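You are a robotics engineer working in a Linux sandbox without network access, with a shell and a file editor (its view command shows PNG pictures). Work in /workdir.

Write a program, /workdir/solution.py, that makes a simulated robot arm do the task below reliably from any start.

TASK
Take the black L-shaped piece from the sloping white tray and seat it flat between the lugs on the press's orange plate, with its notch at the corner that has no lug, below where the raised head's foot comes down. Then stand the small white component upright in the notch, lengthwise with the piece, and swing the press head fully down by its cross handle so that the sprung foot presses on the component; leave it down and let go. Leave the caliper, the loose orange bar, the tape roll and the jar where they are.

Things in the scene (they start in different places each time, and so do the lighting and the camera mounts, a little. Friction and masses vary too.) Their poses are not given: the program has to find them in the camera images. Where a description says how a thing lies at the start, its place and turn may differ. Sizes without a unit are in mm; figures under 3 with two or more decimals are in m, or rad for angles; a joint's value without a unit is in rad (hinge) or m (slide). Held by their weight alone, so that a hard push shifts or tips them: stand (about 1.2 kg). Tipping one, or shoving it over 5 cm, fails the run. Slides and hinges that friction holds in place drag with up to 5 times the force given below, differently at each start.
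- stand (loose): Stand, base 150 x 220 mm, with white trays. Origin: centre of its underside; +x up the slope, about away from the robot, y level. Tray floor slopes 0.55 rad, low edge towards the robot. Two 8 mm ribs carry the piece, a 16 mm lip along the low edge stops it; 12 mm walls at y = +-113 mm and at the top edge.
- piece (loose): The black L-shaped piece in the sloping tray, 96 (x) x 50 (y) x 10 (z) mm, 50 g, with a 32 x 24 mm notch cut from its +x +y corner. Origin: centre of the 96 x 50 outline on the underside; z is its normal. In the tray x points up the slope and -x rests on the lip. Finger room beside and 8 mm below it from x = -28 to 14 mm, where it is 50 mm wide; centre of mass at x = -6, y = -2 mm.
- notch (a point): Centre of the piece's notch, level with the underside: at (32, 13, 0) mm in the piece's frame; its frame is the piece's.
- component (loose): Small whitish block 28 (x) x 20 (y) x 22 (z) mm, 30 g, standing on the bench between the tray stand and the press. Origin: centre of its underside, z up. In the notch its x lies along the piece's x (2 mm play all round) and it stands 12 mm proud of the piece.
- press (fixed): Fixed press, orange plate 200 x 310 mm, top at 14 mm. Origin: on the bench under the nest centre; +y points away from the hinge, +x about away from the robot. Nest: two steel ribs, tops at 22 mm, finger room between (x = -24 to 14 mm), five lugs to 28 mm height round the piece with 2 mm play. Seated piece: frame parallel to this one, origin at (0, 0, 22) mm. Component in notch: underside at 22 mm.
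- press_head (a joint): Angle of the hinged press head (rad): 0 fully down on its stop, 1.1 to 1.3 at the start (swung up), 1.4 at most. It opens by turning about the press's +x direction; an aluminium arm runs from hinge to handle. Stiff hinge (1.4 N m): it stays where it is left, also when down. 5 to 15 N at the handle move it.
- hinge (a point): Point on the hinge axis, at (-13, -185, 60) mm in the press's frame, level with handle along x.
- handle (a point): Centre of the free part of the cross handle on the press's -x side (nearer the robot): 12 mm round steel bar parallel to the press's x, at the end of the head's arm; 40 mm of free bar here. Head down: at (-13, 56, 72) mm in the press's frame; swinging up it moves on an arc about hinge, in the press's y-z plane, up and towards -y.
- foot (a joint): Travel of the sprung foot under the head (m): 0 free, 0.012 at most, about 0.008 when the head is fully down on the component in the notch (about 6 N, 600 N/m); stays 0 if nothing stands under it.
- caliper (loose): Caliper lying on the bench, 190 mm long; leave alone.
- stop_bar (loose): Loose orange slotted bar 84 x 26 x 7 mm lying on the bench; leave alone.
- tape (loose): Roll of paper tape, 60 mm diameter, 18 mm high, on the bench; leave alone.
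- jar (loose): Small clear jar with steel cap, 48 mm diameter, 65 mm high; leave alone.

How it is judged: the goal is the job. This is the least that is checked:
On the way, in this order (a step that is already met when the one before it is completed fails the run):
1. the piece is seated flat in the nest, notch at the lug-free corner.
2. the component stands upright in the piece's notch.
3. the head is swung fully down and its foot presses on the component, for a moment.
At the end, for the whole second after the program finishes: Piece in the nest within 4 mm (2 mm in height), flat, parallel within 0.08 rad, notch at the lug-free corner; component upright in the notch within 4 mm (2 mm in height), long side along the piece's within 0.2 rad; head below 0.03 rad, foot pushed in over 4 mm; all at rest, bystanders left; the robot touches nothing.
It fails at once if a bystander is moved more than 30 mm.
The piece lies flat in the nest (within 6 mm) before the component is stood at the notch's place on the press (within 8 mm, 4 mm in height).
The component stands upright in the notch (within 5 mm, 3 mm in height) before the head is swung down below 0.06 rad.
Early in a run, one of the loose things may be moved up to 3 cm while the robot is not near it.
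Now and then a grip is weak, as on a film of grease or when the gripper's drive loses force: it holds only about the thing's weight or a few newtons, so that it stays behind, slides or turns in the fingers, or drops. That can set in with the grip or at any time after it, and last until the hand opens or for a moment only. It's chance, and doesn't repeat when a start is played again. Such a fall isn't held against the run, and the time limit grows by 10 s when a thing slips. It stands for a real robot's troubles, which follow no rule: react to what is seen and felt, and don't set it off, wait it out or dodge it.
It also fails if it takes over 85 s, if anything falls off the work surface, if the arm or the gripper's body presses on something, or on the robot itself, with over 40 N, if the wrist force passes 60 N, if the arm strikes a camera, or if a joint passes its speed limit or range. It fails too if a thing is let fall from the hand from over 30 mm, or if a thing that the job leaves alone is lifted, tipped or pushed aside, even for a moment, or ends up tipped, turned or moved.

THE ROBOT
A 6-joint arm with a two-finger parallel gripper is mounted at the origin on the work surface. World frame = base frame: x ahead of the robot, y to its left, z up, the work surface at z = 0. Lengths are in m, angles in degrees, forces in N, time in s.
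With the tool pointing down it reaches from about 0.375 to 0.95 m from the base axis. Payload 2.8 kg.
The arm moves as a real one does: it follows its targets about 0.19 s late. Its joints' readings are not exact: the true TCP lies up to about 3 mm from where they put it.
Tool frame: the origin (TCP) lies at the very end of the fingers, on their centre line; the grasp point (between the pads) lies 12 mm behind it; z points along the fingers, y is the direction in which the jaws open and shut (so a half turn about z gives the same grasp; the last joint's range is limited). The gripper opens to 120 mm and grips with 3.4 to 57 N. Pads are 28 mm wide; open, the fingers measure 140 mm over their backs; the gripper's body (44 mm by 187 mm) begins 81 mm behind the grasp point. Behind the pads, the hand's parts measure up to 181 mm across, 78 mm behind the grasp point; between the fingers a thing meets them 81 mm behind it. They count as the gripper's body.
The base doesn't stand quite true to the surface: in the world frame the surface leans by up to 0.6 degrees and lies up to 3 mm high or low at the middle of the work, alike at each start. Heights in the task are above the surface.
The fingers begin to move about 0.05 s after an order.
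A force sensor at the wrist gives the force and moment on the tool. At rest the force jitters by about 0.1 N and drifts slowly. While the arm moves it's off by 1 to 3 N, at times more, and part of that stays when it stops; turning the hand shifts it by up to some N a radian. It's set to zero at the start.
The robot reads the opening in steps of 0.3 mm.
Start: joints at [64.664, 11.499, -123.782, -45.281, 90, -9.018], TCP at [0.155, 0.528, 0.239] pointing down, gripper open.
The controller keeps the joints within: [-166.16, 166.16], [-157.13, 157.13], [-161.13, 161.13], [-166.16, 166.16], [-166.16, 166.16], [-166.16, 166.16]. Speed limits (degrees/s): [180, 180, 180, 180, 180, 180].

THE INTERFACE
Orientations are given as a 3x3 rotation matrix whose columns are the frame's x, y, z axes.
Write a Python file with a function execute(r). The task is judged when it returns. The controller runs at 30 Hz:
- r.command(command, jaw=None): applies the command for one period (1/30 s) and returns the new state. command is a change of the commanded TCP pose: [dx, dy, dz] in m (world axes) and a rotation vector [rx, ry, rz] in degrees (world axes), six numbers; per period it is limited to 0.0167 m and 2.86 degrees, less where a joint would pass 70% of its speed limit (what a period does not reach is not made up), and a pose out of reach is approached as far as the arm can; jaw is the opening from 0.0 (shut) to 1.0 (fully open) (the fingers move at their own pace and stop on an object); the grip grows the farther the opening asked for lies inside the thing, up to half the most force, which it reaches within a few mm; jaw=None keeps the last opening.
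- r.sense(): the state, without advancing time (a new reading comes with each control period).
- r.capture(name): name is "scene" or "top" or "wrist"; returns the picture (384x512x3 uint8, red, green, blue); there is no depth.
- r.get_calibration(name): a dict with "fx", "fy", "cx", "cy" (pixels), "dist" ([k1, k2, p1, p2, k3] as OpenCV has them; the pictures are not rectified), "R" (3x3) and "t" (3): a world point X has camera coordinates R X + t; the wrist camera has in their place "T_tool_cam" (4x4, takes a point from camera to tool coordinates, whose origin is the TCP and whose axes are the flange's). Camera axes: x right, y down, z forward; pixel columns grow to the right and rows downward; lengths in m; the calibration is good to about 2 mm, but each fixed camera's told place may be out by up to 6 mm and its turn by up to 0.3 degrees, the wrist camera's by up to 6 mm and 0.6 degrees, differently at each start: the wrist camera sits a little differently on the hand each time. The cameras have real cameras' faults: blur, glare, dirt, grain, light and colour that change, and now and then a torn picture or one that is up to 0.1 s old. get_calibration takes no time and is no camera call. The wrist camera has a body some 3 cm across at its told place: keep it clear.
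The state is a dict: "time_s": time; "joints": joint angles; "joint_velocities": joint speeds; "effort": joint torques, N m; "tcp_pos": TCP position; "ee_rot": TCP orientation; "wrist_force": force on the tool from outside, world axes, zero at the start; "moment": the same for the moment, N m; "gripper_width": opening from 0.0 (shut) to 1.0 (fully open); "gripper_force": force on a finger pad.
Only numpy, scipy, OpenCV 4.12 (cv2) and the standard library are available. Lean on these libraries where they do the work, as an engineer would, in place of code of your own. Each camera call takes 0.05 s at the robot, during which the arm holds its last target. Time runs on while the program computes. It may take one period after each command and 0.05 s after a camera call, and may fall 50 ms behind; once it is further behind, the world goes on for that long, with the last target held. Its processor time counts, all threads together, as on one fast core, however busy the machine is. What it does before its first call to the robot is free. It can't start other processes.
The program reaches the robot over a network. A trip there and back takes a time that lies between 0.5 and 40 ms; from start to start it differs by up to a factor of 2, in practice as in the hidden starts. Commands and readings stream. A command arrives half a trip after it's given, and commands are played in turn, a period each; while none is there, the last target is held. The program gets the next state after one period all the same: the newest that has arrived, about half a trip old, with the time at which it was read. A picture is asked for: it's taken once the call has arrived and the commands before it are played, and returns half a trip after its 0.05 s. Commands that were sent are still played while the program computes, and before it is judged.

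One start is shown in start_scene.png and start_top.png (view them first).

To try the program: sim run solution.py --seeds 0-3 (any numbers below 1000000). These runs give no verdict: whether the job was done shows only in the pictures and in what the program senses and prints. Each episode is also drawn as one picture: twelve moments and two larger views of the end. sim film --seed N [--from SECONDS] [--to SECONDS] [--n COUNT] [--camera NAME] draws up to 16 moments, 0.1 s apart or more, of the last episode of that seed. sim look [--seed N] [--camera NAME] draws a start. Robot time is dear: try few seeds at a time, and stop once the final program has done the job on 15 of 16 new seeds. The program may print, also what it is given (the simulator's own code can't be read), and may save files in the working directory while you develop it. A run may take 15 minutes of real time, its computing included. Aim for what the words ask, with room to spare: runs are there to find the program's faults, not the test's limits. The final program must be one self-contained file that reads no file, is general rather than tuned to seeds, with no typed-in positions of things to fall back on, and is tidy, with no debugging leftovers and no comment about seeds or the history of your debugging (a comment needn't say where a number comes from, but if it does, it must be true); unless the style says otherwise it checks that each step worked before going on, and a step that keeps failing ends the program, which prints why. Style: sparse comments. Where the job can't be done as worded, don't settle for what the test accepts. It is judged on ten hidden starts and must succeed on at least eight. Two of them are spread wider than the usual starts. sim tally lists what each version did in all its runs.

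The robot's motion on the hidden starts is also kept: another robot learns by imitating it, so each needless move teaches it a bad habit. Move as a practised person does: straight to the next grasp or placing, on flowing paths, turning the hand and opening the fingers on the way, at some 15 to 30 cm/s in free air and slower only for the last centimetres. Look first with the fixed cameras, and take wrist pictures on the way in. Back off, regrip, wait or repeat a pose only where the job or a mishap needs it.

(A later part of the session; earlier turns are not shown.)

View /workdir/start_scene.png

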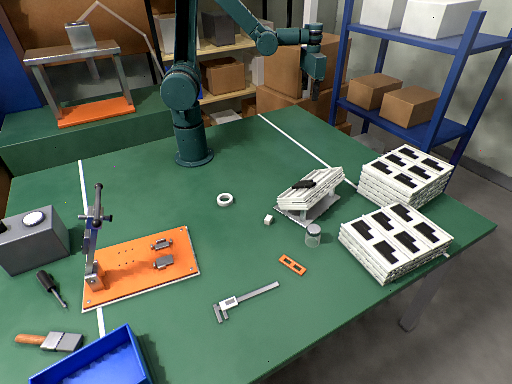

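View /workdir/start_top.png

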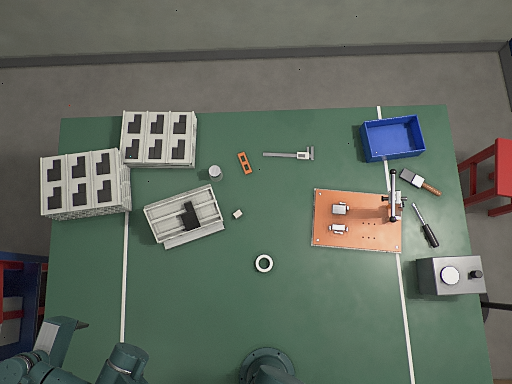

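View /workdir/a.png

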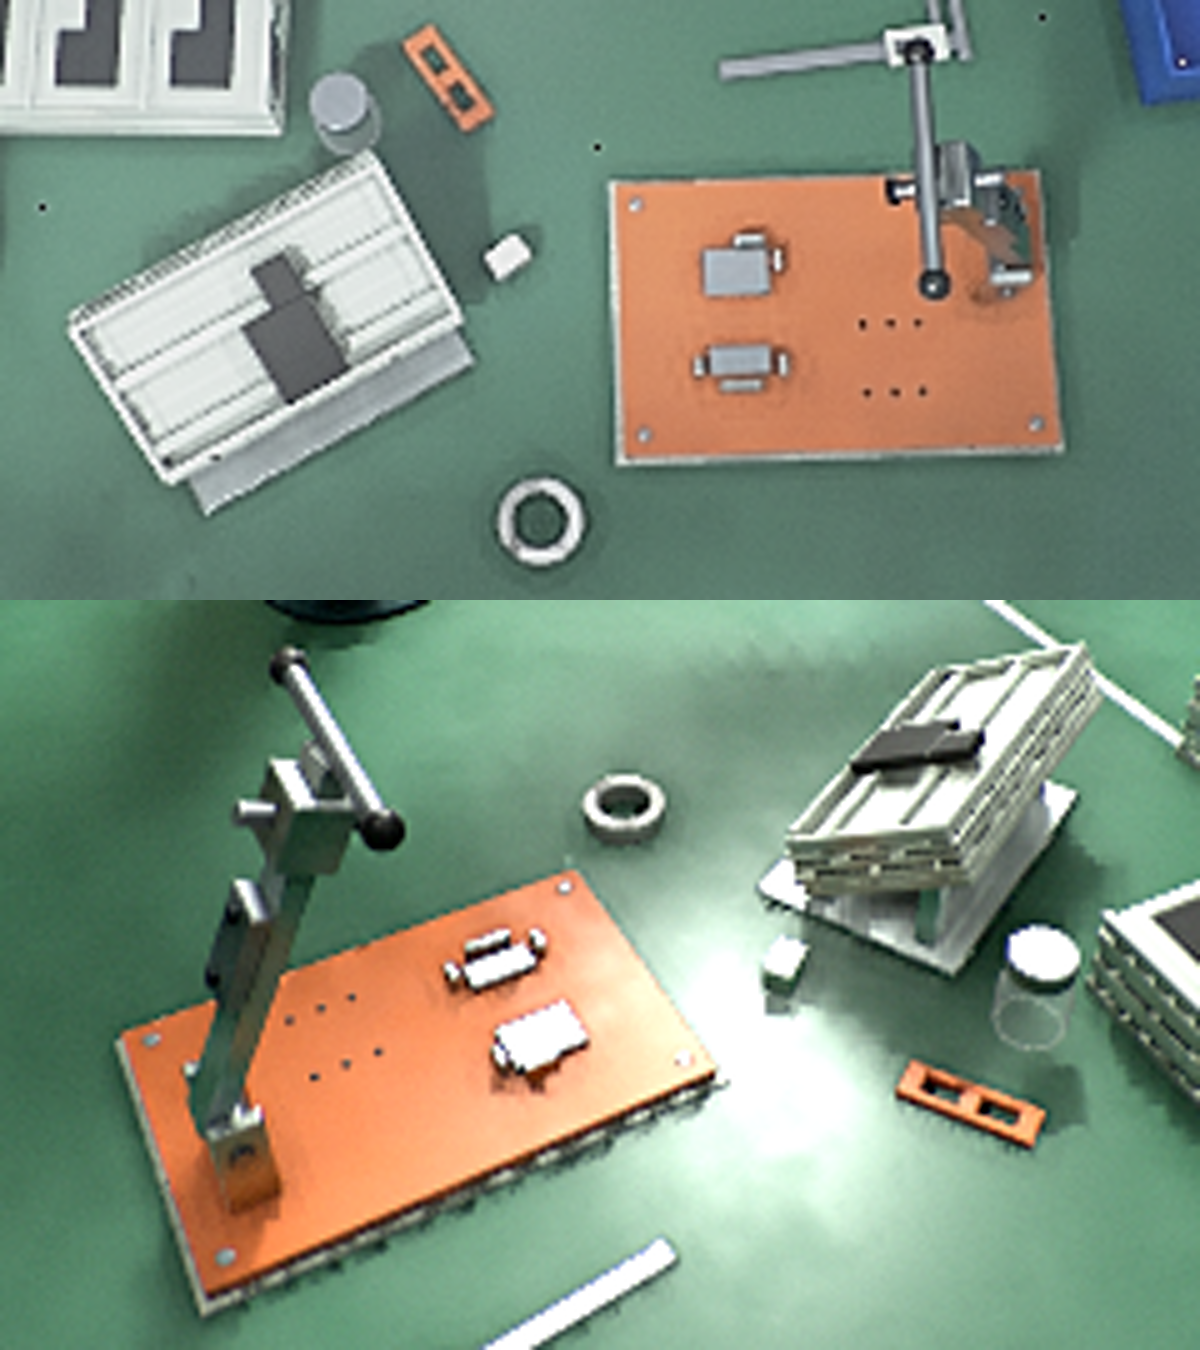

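```bash
cd /workdir; python3 -c "
from lib import *
d=pickle.load(open('d/s1.pkl','rb'))
T,S=Cam(d['ctop']),Cam(d['cscene'])
t=lambda u,v:(140+(u+.5)/5-.5,140+(v+.5)/5-.5); s=lambda u,v:(120+(u+.5)/5-.5,160+(v-600+.5)/5-.5)
for n,a,b in [('tray far+y',(68,322),(1083,645)),('far-y',(368,150),(945,828)),('near-y',(463,320),(787,838)),('near+y',(165,483),(940,668)),('piece -x-y',(348,368),(853,760)),('piece+x-y',(278,253),(983,733)),('knob near',(934,285),(287,665)),('knob far',(917,50),(382,828)),('comp',(507,256),(785,957)),('scr',(636,205),(683,1058)),('scr',(644,435),(565,886)),('scr',(1036,424),(152,1040)),('rib',(737,271),(541,1030)),('rib2',(740,360),(500,965))]:
  print(n,tri([T,S],[t(*a),s(*b)]))
for p in [(611,183),(620,458),(1060,445),(1037,173)]: print(T.onz(t(*p),.014))
"
```

```text
tray far+y [0.5552 0.3624 0.128 ]
far-y [0.6639 0.1605 0.127 ]
near-y [0.5617 0.1097 0.0586]
near+y [0.4565 0.3161 0.0609]
piece -x-y [0.528  0.187  0.0716]
piece+x-y [0.5999 0.229  0.1281]
knob near [ 0.5267 -0.1817  0.2774]
knob far [ 0.6694 -0.1831  0.2782]
comp [0.6164 0.0783 0.0116]
scr [ 0.6525 -0.018   0.0053]
scr [ 0.4823 -0.0158  0.0062]
scr [ 0.4796 -0.2979  0.0029]
rib [ 0.5979 -0.0882  0.015 ]
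rib2 [ 0.5331 -0.087   0.0115]
[0.669  0.0027 0.014 ]
[0.4668 0.0048 0.014 ]
[ 0.4633 -0.3071  0.014 ]
[ 0.6634 -0.3096  0.014 ]
```

```bash
cd /workdir; cat > survey.py <<'E'
import numpy as np, cv2, pickle
from scipy.spatial.transform import Rotation as Rot
def execute(r):
    s=r.sense(); P=np.array(s['tcp_pos']); R=Rot.from_matrix(s['ee_rot']); log=[]; pics=[]
    def step(d,jaw=None):
        s=r.command(d,jaw); log.append((P.copy(),R.as_matrix(),s)); return s
    def go(p,Rm,T,jaw=None,wait=20):
        nonlocal P,R
        p0,R0=P.copy(),R; w=(Rm*R0.inv()).as_rotvec(); n=int(T*30)
        for i in range(1,n+1):
            u=i/n;u=u*u*(3-2*u); pn=p0+u*(np.array(p)-p0); Rn=Rot.from_rotvec(w*u)*R0
            d=np.r_[pn-P,(Rn*R.inv()).as_rotvec(degrees=True)]; P,R=pn,Rn; step(d,jaw)
        for i in range(wait): s=step(np.zeros(6),jaw)
        print((s['tcp_pos']-P).round(4),(Rot.from_matrix(s['ee_rot'])*R.inv()).as_rotvec(degrees=True).round(2),s['wrist_force'].round(1),s['joints'].round(0),s['gripper_width'])
    def snap(n): pics.append((n,r.sense(),[r.capture(c) for c in('wrist','top','scene')]))
    def ori(yaw,tilt=0): return Rot.from_euler('ZYX',[yaw,-tilt,180],degrees=True)
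    go(P,R,.1);snap('start')
    Rp=ori(27.5,31.5); z=Rp.as_matrix()[:,2]; c=np.array([.553,.228,.097])
    go(c-.15*z,Rp,2.5);snap('p150')
    go(c-.08*z,Rp,.7,.7);snap('p80')
    go(c-.03*z,Rp,.7,.62);snap('p30')
    go([.58,.1,.2],ori(0),1.5,.4);snap('c200')
    go([.616,.078,.1],ori(25),1,.4);snap('c100')
    go([.56,-.04,.15],ori(0),1,.2);snap('n150')
    go([.56,-.066,.08],ori(0),1,0.);snap('n80')
    go([.56,-.086,.045],ori(0),1,1.);snap('n45')
    go([.56,-.04,.06],ori(0),.7,1.,0)
    go([.59,-.07,.06],ori(90),1.7,1.);snap('n60y')
    go([.56,0,.2],ori(45),1,1.,0)
    go([.55,-.05,.36],ori(0),1.3,.4,0)
    go([.553,-.18,.36],ori(0),1,.4);snap('h')
    pickle.dump((log,pics,[r.get_calibration(c) for c in('wrist','top','scene')]),open('d/survey.pkl','wb'))
E
sim run survey.py --seeds 1-1; python3 -c "
from lib import *
log,pics,cal=pickle.load(open('d/survey.pkl','rb'))
im=[p[2][0][:,:,::-1] for p in pics];im+=[pics[7][2][2][:,:,::-1],pics[8][2][2][:,:,::-1]][:12-len(im)]
cv2.imwrite('a.png',np.vstack([np.hstack(im[3*j:3*j+3]) for j in range(4)]))
for l in log[20:130:4]: print(round(l[2]['time_s'],3),l[0],l[2]['tcp_pos'],l[2]['wrist_force'].round(1))
"
```

View /workdir/a.png

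```text
seed 1: stopped at 18.67 s: the program stopped with an error, or used up its computing time (18.67 s)
  peaks (forces smoothed over 0.04 s; joint_speed as a share of its limit): {'wrist_N': 1.47, 'joint_speed': 0.44}
  printed:
    Traceback (most recent call last):
      File "/workdir/survey.py", line 27, in execute
        go([.56,-.04,.06],ori(0),.7,1.,0)
        ~~^^^^^^^^^^^^^^^^^^^^^^^^^^^^^^^
      File "/workdir/survey.py", line 14, in go
        print((s['tcp_pos']-P).round(4),(Rot.from_matrix(s['ee_rot'])*R.inv()).as_rotvec(degrees=True).round(2),s['wrist_force'].round(1),s['joints'].round(0),s['gripper_width'])
               ^
    UnboundLocalError: cannot access local variable 's' where it is not associated with a value
    [0.0001 0.0003 0.0004] [ 0.06 -0.03  0.  ] [0.2 0.6 0.3] [  65.   12. -124.  -45.   90.   -9.] 1.0001332445036641
    [0.0021 0.0047 0.0068] [ 0.32 -0.9  -0.06] [-0.6  0.2  0.3] [   8.   28. -149. -118.  100.  -17.] 1.0001332445036641
    [0.0022 0.0046 0.007 ] [ 0.33 -0.91 -0.06] [-0.5 -0.   0.5] [   9.   43. -142. -126.   99.  -15.] 0.7003331112591605
    [0.0022 0.0046 0.0069] [ 0.32 -0.91 -0.08] [-0.4  0.1  0.7] [  10.   51. -136. -129.   99.  -15.] 0.6211858760826116
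    [0.0019 0.0048 0.0064] [-0.14 -0.92  0.03] [-0.8  0.3  0.4] [   2.   20. -120.  -51.   90.    2.] 0.40053297801465687
    [0.0022 0.0045 0.007 ] [ 0.24 -0.93 -0.  ] [-0.4  0.2  0.7] [  -0.   36. -117.  -63.   90.  -25.] 0.40053297801465687
    [0.0022 0.0048 0.0067] [-0.14 -0.94  0.02] [-0.3  0.4  0.6] [ -12.   24. -126.  -61.   90.  -12.] 0.19906728847435043
    [0.0018 0.0045 0.0067] [-0.18 -0.91  0.01] [-0.5  0.5  0.4] [ -15.   35. -127.  -73.   90.  -15.] 0.004796802131912059
    [0.0022 0.0046 0.0068] [-0.15 -0.95  0.01] [-0.7  0.5  0.6] [ -17.   41. -126.  -78.   90.  -17.] 1.0001332445036641
seed 1 drawn, picture: /workdir/pics/film_13_1.png
1 run
Traceback (most recent call last):
  File "<string>", line 3, in <module>
    log,pics,cal=pickle.load(open('d/survey.pkl','rb'))
                             ~~~~^^^^^^^^^^^^^^^^^^^^^
FileNotFoundError: [Errno 2] No such file or directory: 'd/survey.pkl'
```

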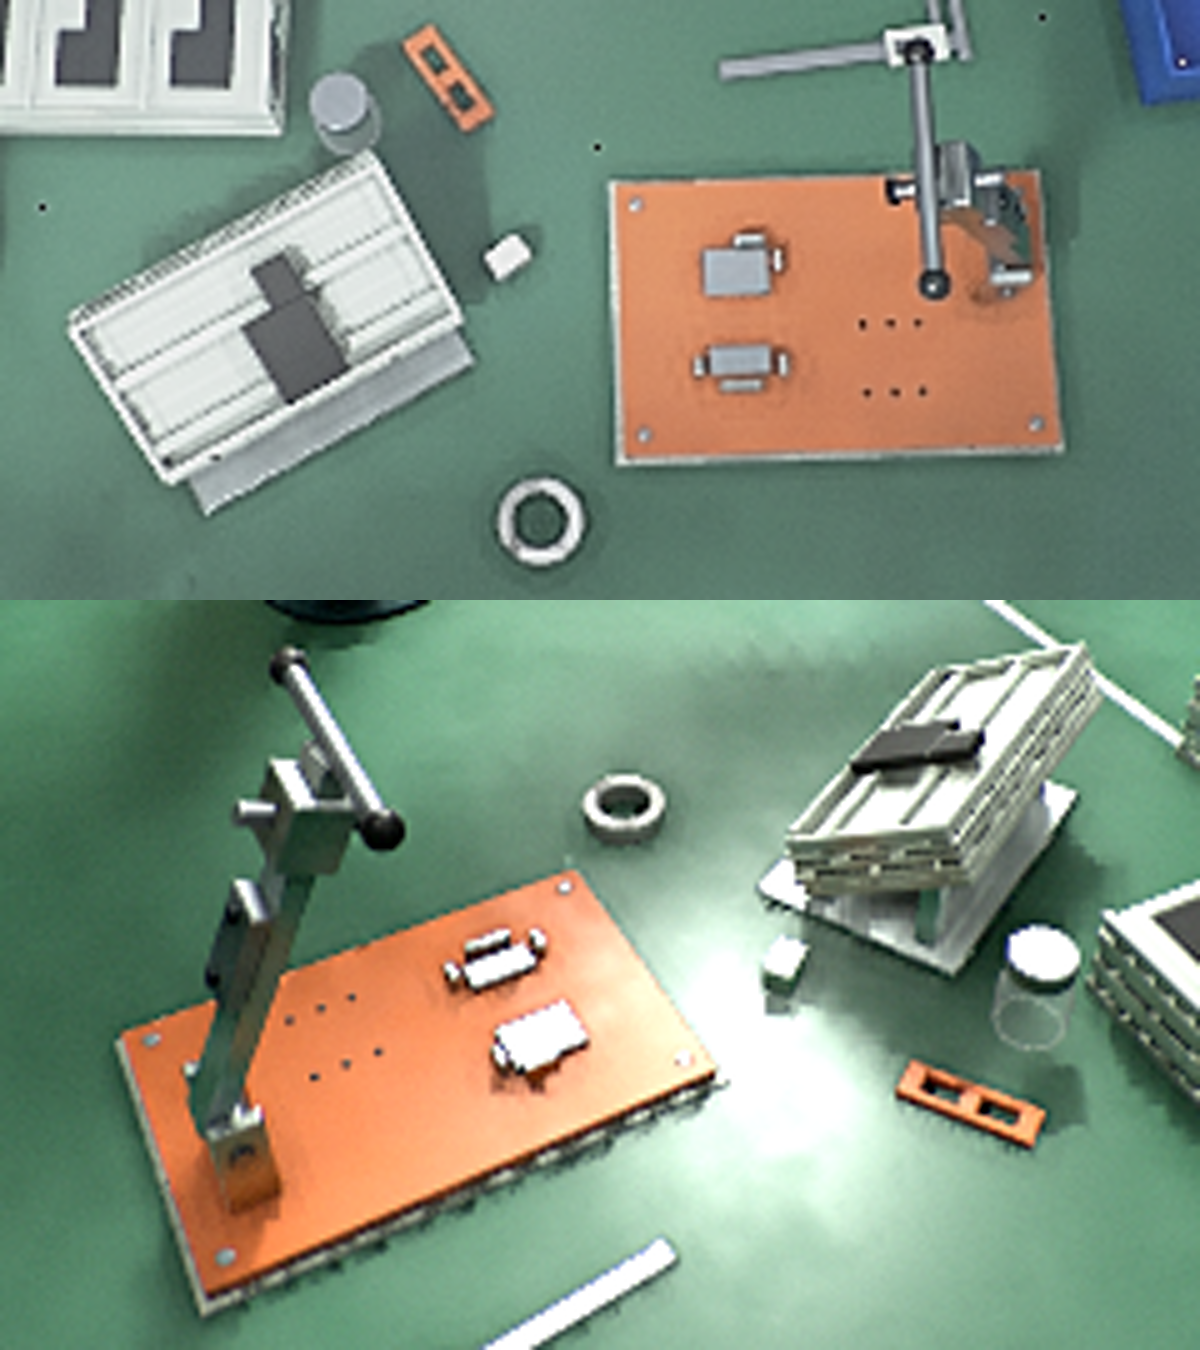

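```bash
cd /workdir; sed -i 's/        for i in range(wait): s=step(np.zeros(6),jaw)/        for i in range(wait): step(np.zeros(6),jaw)\n        s=r.sense()/; s/P=np.array(s\[.tcp_pos.\]); R=Rot.from_matrix(s\[.ee_rot.\])/P=np.array([.155,.528,.239]); R=Rot.from_euler("ZYX",[73.682,0,180],degrees=True)/' survey.py
sim run survey.py --seeds 1-1; python3 -c "
from lib import *
log,pics,cal=pickle.load(open('d/survey.pkl','rb'))
im=[p[2][0][:,:,::-1] for p in pics];im+=[pics[8][2][2][:,:,::-1],pics[8][2][2][:,:,::-1]][:12-len(im)]
cv2.imwrite('a.png',np.vstack([np.hstack(im[3*j:3*j+3]) for j in range(4)]))
for l in log[20:130:4]: print(round(l[2]['time_s'],3),l[0],l[2]['tcp_pos'],l[2]['wrist_force'].round(1))
"
```

View /workdir/a.png

```text
seed 1: ran (26.86 s)
  peaks (forces smoothed over 0.04 s; joint_speed as a share of its limit): {'wrist_N': 1.47, 'joint_speed': 0.44}
  printed:
    [-0.0025 -0.0044 -0.0068] [-0.8   0.38  0.  ] [0.2 0.6 0.3] [  65.   12. -124.  -45.   90.   -9.] 1.0001332445036641
    [-0.0006 -0.0001 -0.0004] [-0.   -0.01  0.01] [-0.6  0.3  0.3] [   7.   29. -150. -118.  100.  -18.] 1.0001332445036641
    [-0.0005 -0.0002 -0.0002] [ 0.01 -0.02  0.01] [-0.5 -0.   0.5] [   9.   43. -143. -126.  100.  -16.] 0.7003331112591605
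    [-0.0004 -0.0002 -0.0003] [ 0.   -0.02 -0.  ] [-0.4  0.1  0.7] [  10.   51. -137. -128.   99.  -15.] 0.6211858760826116
    [-0.0008  0.0001 -0.0009] [0.   0.02 0.02] [-0.7  0.3  0.4] [   1.   20. -120.  -50.   90.    1.] 0.40053297801465687
    [-0.0004 -0.0001 -0.0002] [-0.   -0.01 -0.01] [-0.4  0.2  0.7] [  -1.   36. -117.  -63.   90.  -26.] 0.40053297801465687
    [-0.0004  0.     -0.0006] [ 0.   -0.    0.02] [-0.3  0.4  0.6] [ -13.   25. -126.  -61.   90.  -13.] 0.19906728847435043
    [-0.0012  0.0001 -0.0008] [0.02 0.06 0.  ] [-0.5  0.5  0.4] [ -16.   36. -127.  -72.   90.  -16.] 0.004796802131912059
    [-0.0005 -0.0003 -0.0004] [-0.03 -0.    0.  ] [-0.7  0.5  0.6] [ -18.   41. -126.  -77.   90.  -18.] 1.0001332445036641
    [ 0.0008 -0.0118 -0.0037] [-0.07 -0.17  0.02] [-0.5  0.1  0.3] [ -14.   39. -127.  -76.   90.  -14.] 1.0001332445036641
    [-0.0007  0.0001 -0.0004] [ 0.01  0.01 -0.  ] [0.3 0.4 0.5] [ -15.   40. -121.  -72.   90. -105.] 1.0001332445036641
    [ 0.0068 -0.0139 -0.0197] [-0.01 -0.11  5.99] [1.4 0.3 1.4] [ -10.   21. -124.  -55.   90.  -61.] 1.0001332445036641
    [-0.0012  0.0062 -0.0179] [0.1  0.35 4.16] [-0.6 -0.4  1.7] [ -14.    2. -115.  -26.   90.  -18.] 0.40053297801465687
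    [-0.0004  0.0001 -0.0004] [ 0.   -0.01  0.02] [-0.2  0.2  0.8] [ -27.    5. -109.  -24.   90.  -27.] 0.40053297801465687
seed 1 drawn, picture: /workdir/pics/film_14_1.png
1 run
0.683 [0.155 0.528 0.239] [0.1525 0.5235 0.232 ] [0.3 0.6 0.2]
1.092 [0.1557 0.5273 0.239 ] [0.1525 0.5235 0.2321] [-0.2  0.5  0.8]
1.225 [0.161  0.5219 0.2387] [0.1525 0.5236 0.2321] [-0.   0.3  0.6]
1.358 [0.171  0.5117 0.2383] [0.1554 0.5237 0.2341] [0.8 0.7 1.1]
1.492 [0.1851 0.4972 0.2377] [0.1634 0.517  0.2359] [-0.3  1.1  0.9]
1.625 [0.2027 0.4792 0.237 ] [0.1758 0.5054 0.2365] [-0.9  1.9 -0.5]
1.758 [0.2232 0.4582 0.2361] [0.1913 0.4898 0.2361] [-1.5  0.3  0.5]
1.892 [0.2461 0.4348 0.2351] [0.2101 0.471  0.2354] [-0.8  0.5  2.4]
2.025 [0.2706 0.4097 0.234 ] [0.2315 0.4495 0.2347] [-0.9  0.3 -0.3]
2.158 [0.2963 0.3834 0.2329] [0.2554 0.4256 0.2339] [ 1.7  1.9 -0.6]
2.292 [0.3225 0.3565 0.2318] [0.2812 0.4    0.235 ] [1.9 1.  2. ]
2.425 [0.3487 0.3298 0.2307] [0.3076 0.3742 0.236 ] [-0.5 -0.9  0.6]
2.558 [0.3741 0.3037 0.2296] [0.3338 0.3475 0.235 ] [-0.1  1.8 -1.5]
2.692 [0.3983 0.279  0.2286] [0.3598 0.321  0.234 ] [-0.3 -1.1  1.7]
2.825 [0.4206 0.2561 0.2276] [0.3848 0.2954 0.2329] [-0.6 -0.4  1.5]
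2.958 [0.4405 0.2358 0.2267] [0.4083 0.2712 0.232 ] [-2.7 -0.8  0.4]
3.092 [0.4573 0.2186 0.226 ] [0.4295 0.249  0.2309] [-0.4  0.  -1.5]
3.225 [0.4704 0.2052 0.2255] [0.4455 0.229  0.2283] [ 1.4  0.3 -1. ]
3.358 [0.4793 0.1961 0.2251] [0.4598 0.2129 0.2269] [-2.3 -0.3 -0.1]
3.492 [0.4833 0.192  0.2249] [0.4718 0.2015 0.2263] [-0.4 -0.7 -0.6]
3.625 [0.4835 0.1918 0.2249] [0.4792 0.1947 0.2252] [ 0.1 -0.4 -0.9]
3.758 [0.4835 0.1918 0.2249] [0.4819 0.1923 0.2247] [-0.   0.1 -0.1]
3.892 [0.4835 0.1918 0.2249] [0.4826 0.192  0.2246] [-0.5  0.2  0.2]
4.025 [0.4835 0.1918 0.2249] [0.4828 0.1919 0.2246] [-0.9  0.2  0.2]
4.158 [0.4835 0.1918 0.2249] [0.4829 0.1918 0.2245] [-0.5  0.3  0.3]
4.567 [0.4853 0.1927 0.2216] [0.483  0.1917 0.2244] [-0.5  0.4  0.2]
4.7 [0.4919 0.1962 0.2094] [0.484  0.1919 0.2236] [-0.3 -0.5  0.2]
4.833 [0.5009 0.2009 0.1929] [0.4891 0.1925 0.2162] [-0.5  0.   1. ]
```

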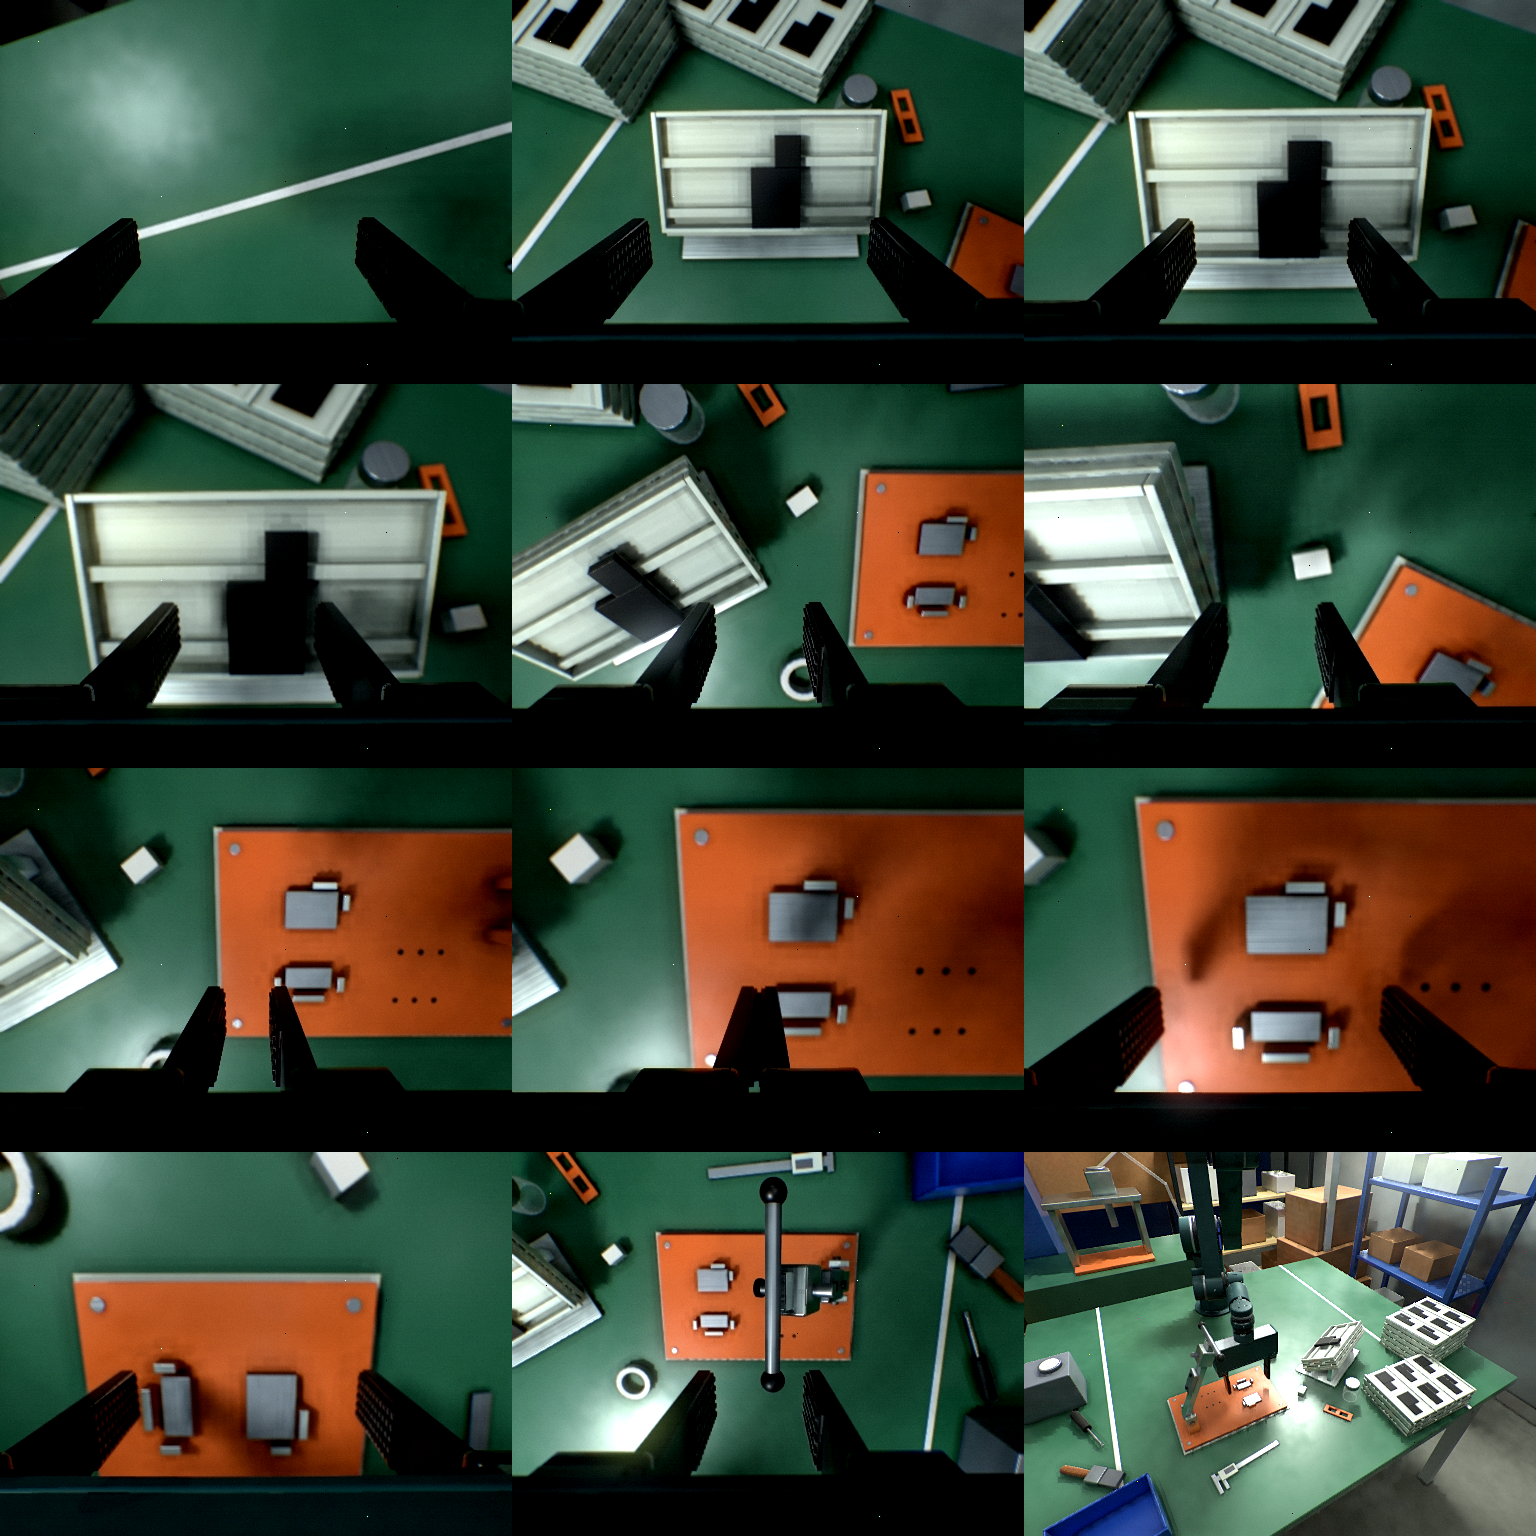

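```bash
cd /workdir; python3 -c "
from lib import *
log,pics,cal=pickle.load(open('d/survey.pkl','rb'))
D=[pickle.load(open(f'd/s{i}.pkl','rb')) for i in range(12)]
g=lambda a:(255*(a/255.)**.6).astype('u1')
rows=[np.hstack([cv2.resize(g(d['wrist'][0][195:335,c:c+130,::-1]),None,fx=3,fy=3,interpolation=cv2.INTER_CUBIC) for c in (50,335)]) for d in D[:6]]
cv2.imwrite('a.png',np.vstack([np.hstack(rows[2*j:2*j+2]) for j in range(3)]))
cv2.imwrite('b.png',np.vstack([np.hstack([D[3*j+i]['wrist'][0][:,:,::-1] for i in range(3)]) for j in range(4)]))
cv2.imwrite('c.png',np.hstack([cv2.resize(g(pics[8][2][0][90:320,190:350,::-1]),None,fx=5,fy=5,interpolation=cv2.INTER_CUBIC),cv2.resize(g(pics[10][2][0][15:245,210:370,::-1]),None,fx=5,fy=5,interpolation=cv2.INTER_CUBIC)]))
from scipy.optimize import least_squares
Q=np.radians([l[2]['joints'] for l in log[::5]]);P=np.array([l[2]['tcp_pos'] for l in log[::5]]);R=np.array([l[2]['ee_rot'] for l in log[::5]])
for i in (0,25,45,80,110,140): print(np.degrees(Q[i]),P[i],R[i][:,2])
"
```

View /workdir/a.png

View /workdir/b.png

View /workdir/c.png

```text
[  64.6599   11.796  -124.1827  -44.9934   89.9979   -9.0198] [0.1523 0.5231 0.2315] [-0.0073 -0.0156 -0.9999]
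[   7.1875   29.2115 -149.3569 -118.5845  100.4559  -17.522 ] [0.4849 0.192  0.2226] [ 0.4654  0.2416 -0.8515]
[   7.0411   34.1946 -134.7938  -97.1238   94.9117   -8.7209] [0.5532 0.1759 0.1494] [ 0.2973  0.123  -0.9468]
[ -15.5022   35.3823 -126.7026  -71.9562   89.9997  -15.487 ] [ 0.5586 -0.0654  0.0801] [-0.0022  0.0006 -1.    ]
[ -15.0474   40.178  -121.4586  -71.6306   89.9691 -105.0594] [ 0.589  -0.0692  0.0599] [-0.0002 -0.0005 -1.    ]
Traceback (most recent call last):
  File "<string>", line 12, in <module>
    for i in (0,25,45,80,110,140): print(np.degrees(Q[i]),P[i],R[i][:,2])
                                                    ~^^^
IndexError: index 140 is out of bounds for axis 0 with size 136
```

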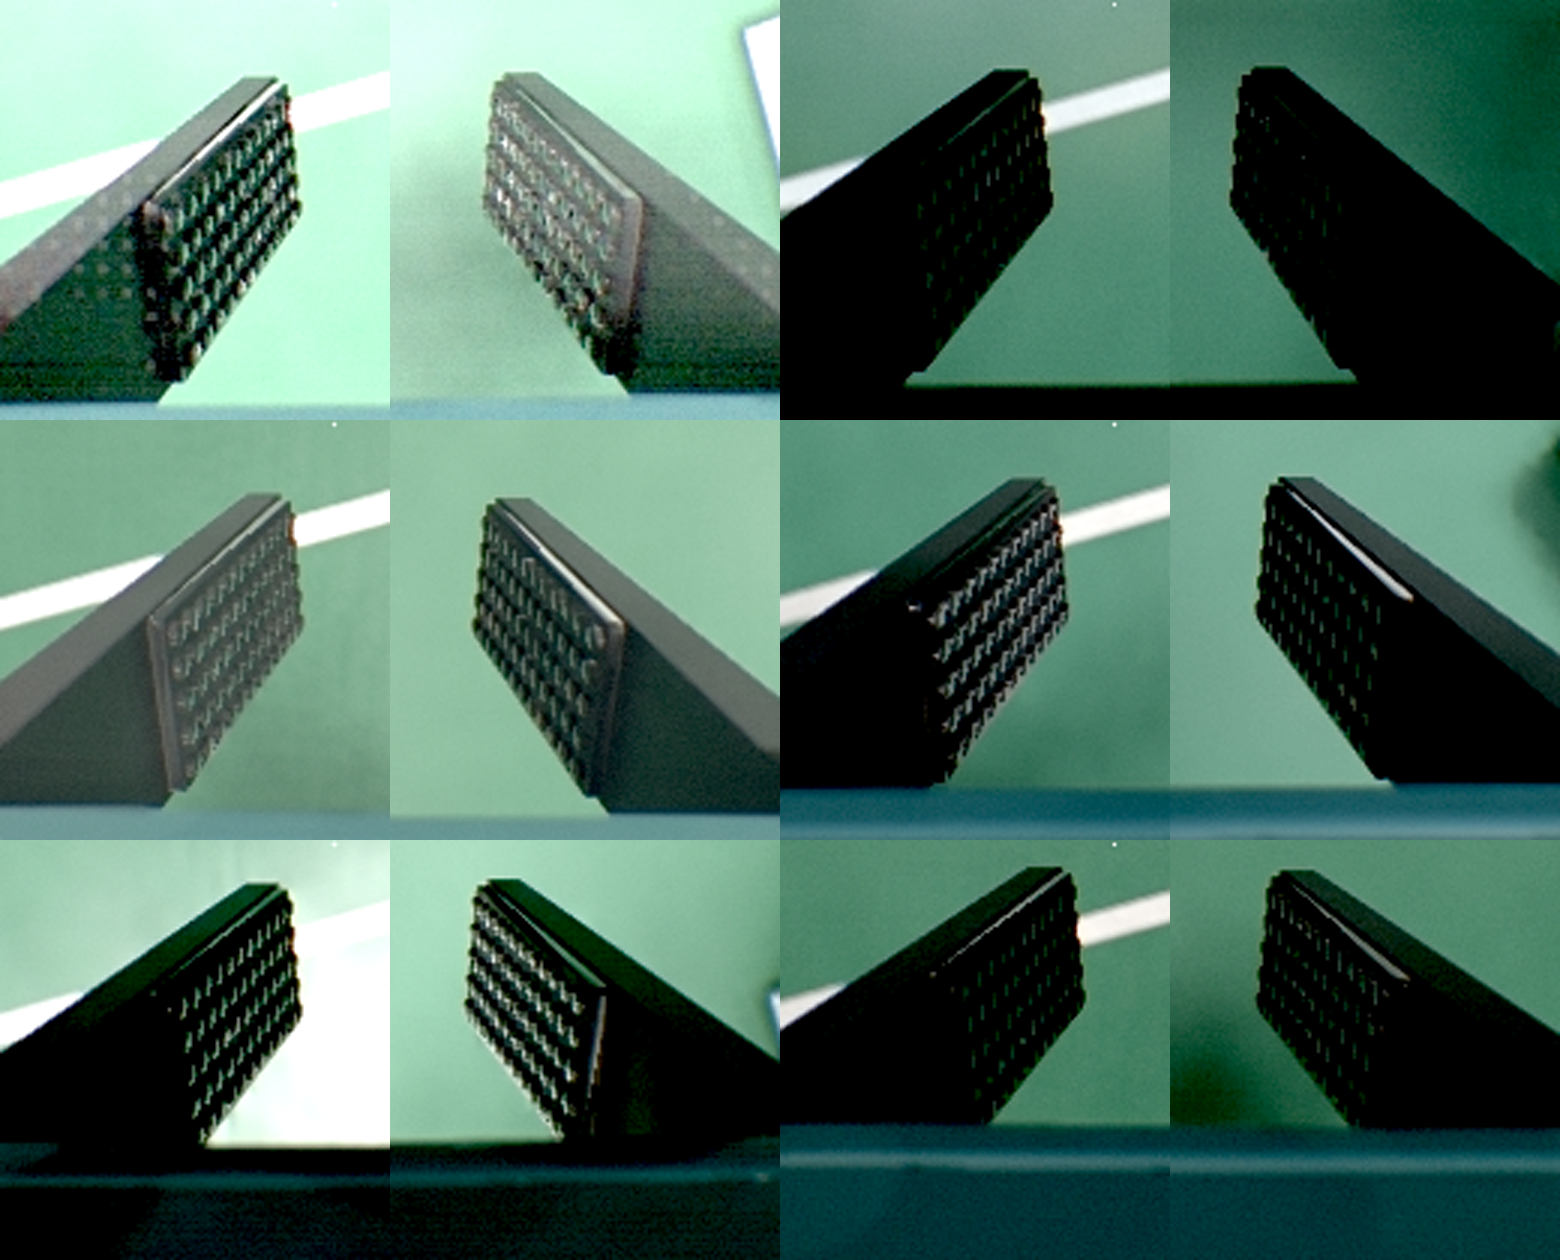

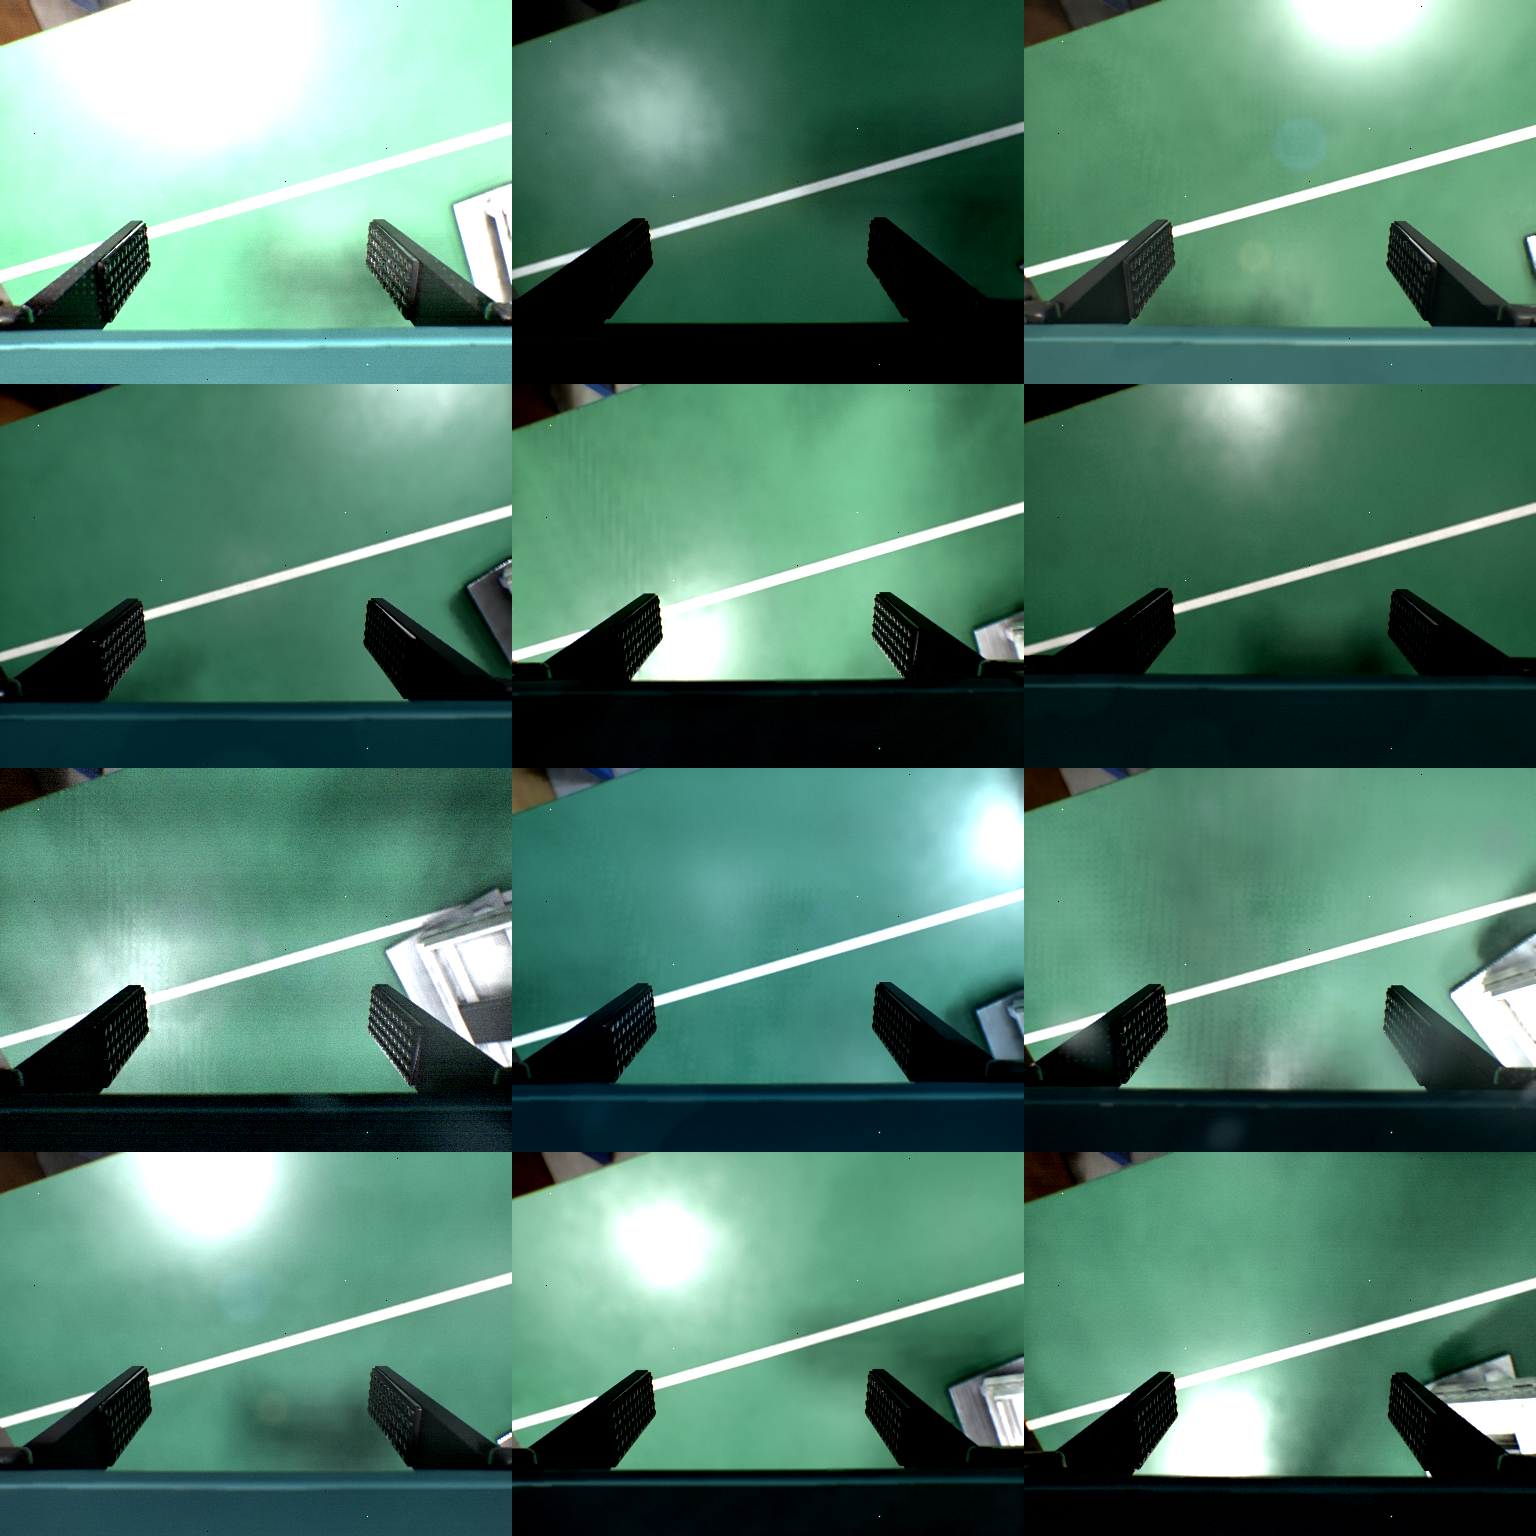

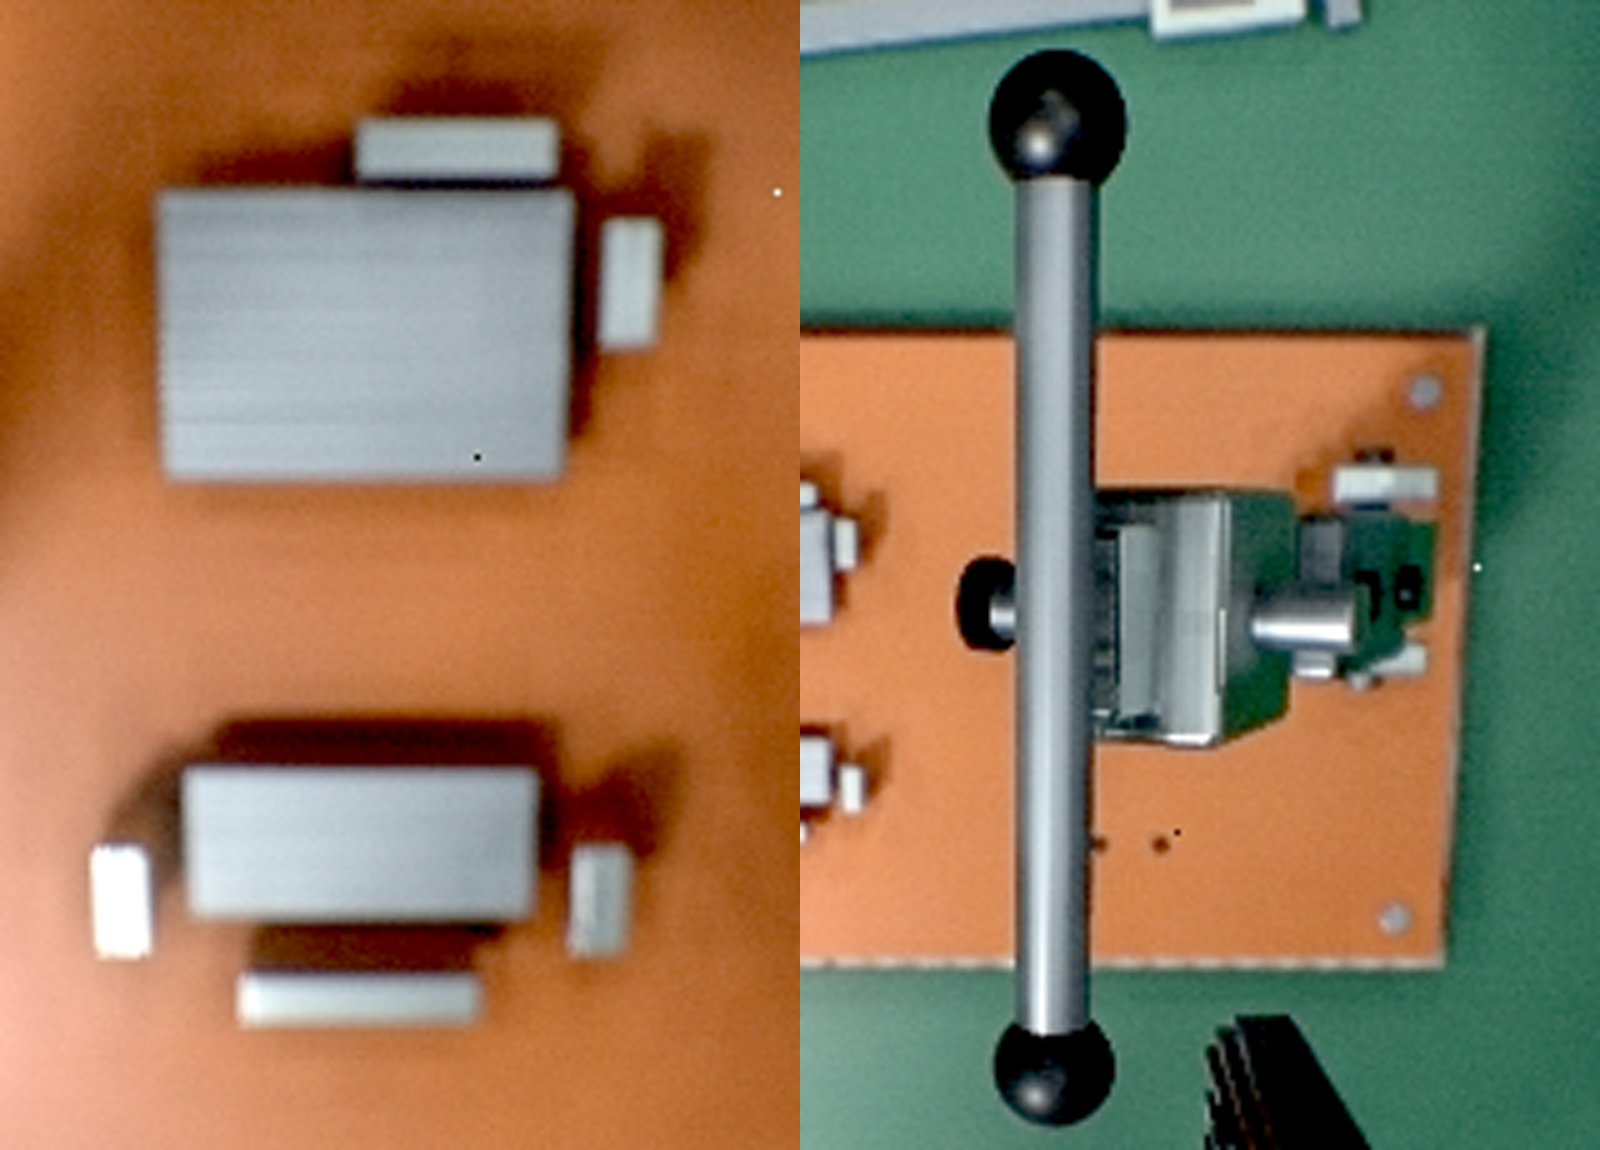

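```bash
cd /workdir; cat > fing.py <<'E'
from lib import *
from scipy.optimize import least_squares
D=[pickle.load(open(f'd/s{i}.pkl','rb')) for i in range(12)]
def T6(x):
    T=np.eye(4);T[:3,:3]=Rot.from_rotvec(x[3:]).as_matrix();T[:3,3]=x[:3];return T
def cam(d,x):
    c=d['cwrist'];T=np.linalg.inv(np.array(c['T_tool_cam'])@T6(x));return Cam(c,T[:3,:3],T[:3,3])
def segs(g):
    xa,ya,ya2,xb,yc,xd,yd,xe=g
    S=[]
    for s in(1,-1):
        L=[((xa,ya,-2),(xa,ya2,-55),14),((xb,66.5,0),(xb,63.5,0),4),((11,yc,-1),(-11,yc,-1),12),((xd,yd,-4),(xd,yd,-30),12)]
        for a,b,n in L:
            a=np.array(a,float)*[1,s,1];b=np.array(b,float)*[1,s,1]
            S.append((a,b,n) if s>0 else (b,a,n))
    S.append((np.array([xe,20,-93.]),np.array([xe,-20,-93.]),16))
    P=np.vstack([np.linspace(a,b,n) for a,b,n in S]);Dd=np.vstack([np.tile((b-a)/np.linalg.norm(b-a),(n,1)) for a,b,n in S])
    return P/1000,Dd/1000
def search(ch,c,P,Dd,reach):
    uv=c.proj(P);t=c.proj(P+Dd)-uv;t/=np.linalg.norm(t,axis=1)[:,None];n=np.c_[t[:,1],-t[:,0]]
    s=np.arange(-reach-1,reach+1.01,.5);m=(uv[:,None]+s[None,:,None]*n[:,None]).astype('f4')
    pr=cv2.remap(ch,m,None,cv2.INTER_CUBIC);g=(pr[:,2:]-pr[:,:-2])*SIGN
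    k=g[:,1:-1].argmax(1)+1;i=np.arange(len(k));a,b,e=g[i,k-1],g[i,k],g[i,k+1]
    off=s[1:-1][k]+.5*np.clip(.5*(a-e)/np.minimum(a-2*b+e,-1e-6),-1,1)
    return uv+off[:,None]*n,n,b
SIGN=-1
g=np.array([14,68,70,14,60,-14,60.5,22.]);X=np.zeros((12,7))
ch=[cv2.GaussianBlur(d['wrist'][0][:,:,1].astype('f4'),(0,0),.8) for d in D]
P,Dd=segs(g)
if __name__=='__main__':
  for reach in (22,10,5,3,3):
    P,Dd=segs(g)
    rr=lambda i:search(ch[i],cam(D[i],X[i,:6]),P,Dd,reach)
    M=[rr(i) for i in range(12)]
    def res(v):
        P,_=segs(v[:8]);x=v[8:].reshape(12,7)
        return np.concatenate([np.r_[((cam(D[i],x[i,:6]).proj(P)-M[i][0])*M[i][1]).sum(1)/.5+x[i,6],x[i]/[.003,.003,.003,.005,.005,.005,.7]] for i in range(12)]+[(v[:8]-[14,68,70,14,60,-14,60.5,22.])/[2,3,3,2,.1,.1,.3,3]])
    o=least_squares(res,np.r_[g,X.ravel()],loss='soft_l1',x_scale='jac',max_nfev=15);g=o.x[:8];X=o.x[8:].reshape(12,7)
    print(g,np.median(abs(o.fun)))
  print(X*[1e3,1e3,1e3,57.3,57.3,57.3,1]); print(X.mean(0)*[1e3,1e3,1e3,57.3,57.3,57.3,1])
  ims=[]
  for i in (0,1,4,6):
    im=cv2.resize((255*(D[i]['wrist'][0][200:345,:,::-1]/255.)**.6).astype('u1'),None,fx=3,fy=3,interpolation=cv2.INTER_CUBIC)
    for u in cam(D[i],X[i,:6]).proj(segs(g)[0]): cv2.circle(im,(int(u[0]*3+1.5),int((u[1]-200)*3+1.5)),1,(0,0,255),-1)
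    ims.append(im)
  cv2.imwrite('a.png',np.vstack(ims)); pickle.dump((g,X),open('d/fing.pkl','wb'))
E
python3 - <<'E'
import re
s=open('/workdir/fing.py').read()
# work out polarity from the picture
print()
E
python3 -c "
from fing import *
import fing
c=cam(D[2],np.zeros(6));uv=c.proj(P);t=c.proj(P+Dd)-uv;t/=np.linalg.norm(t,axis=1)[:,None];n=np.c_[t[:,1],-t[:,0]]
for i in (0,13,15,20,35,42,58,65,75,90): print(P[i],uv[i],n[i])"
```

```text

[ 0.014  0.068 -0.002] [376.4469 213.8061] [ 0.6016 -0.7988]
[ 0.014  0.07  -0.055] [432.946  256.3169] [ 0.6003 -0.7997]
[0.014  0.0655 0.    ] [370.6183 212.7078] [0.0023 1.    ]
[ 0.007  0.06  -0.001] [360.2732 225.3647] [0.9963 0.0857]
[-0.014   0.0605 -0.0158] [366.8916 272.8497] [ 0.8221 -0.5694]
[ 0.014 -0.07  -0.055] [ 65.1414 256.1073] [-0.5656 -0.8247]
[ 0.014  -0.0655  0.    ] [132.7587 212.5829] [-0.0032  1.    ]
[-0.001 -0.06  -0.001] [144.4052 238.7411] [-0.9954  0.0953]
[-0.014  -0.0605 -0.0229] [130.4934 279.5667] [-0.7913 -0.6114]
[ 0.022  0.004 -0.093] [260.4701 294.0592] [-0.0002  1.    ]
```

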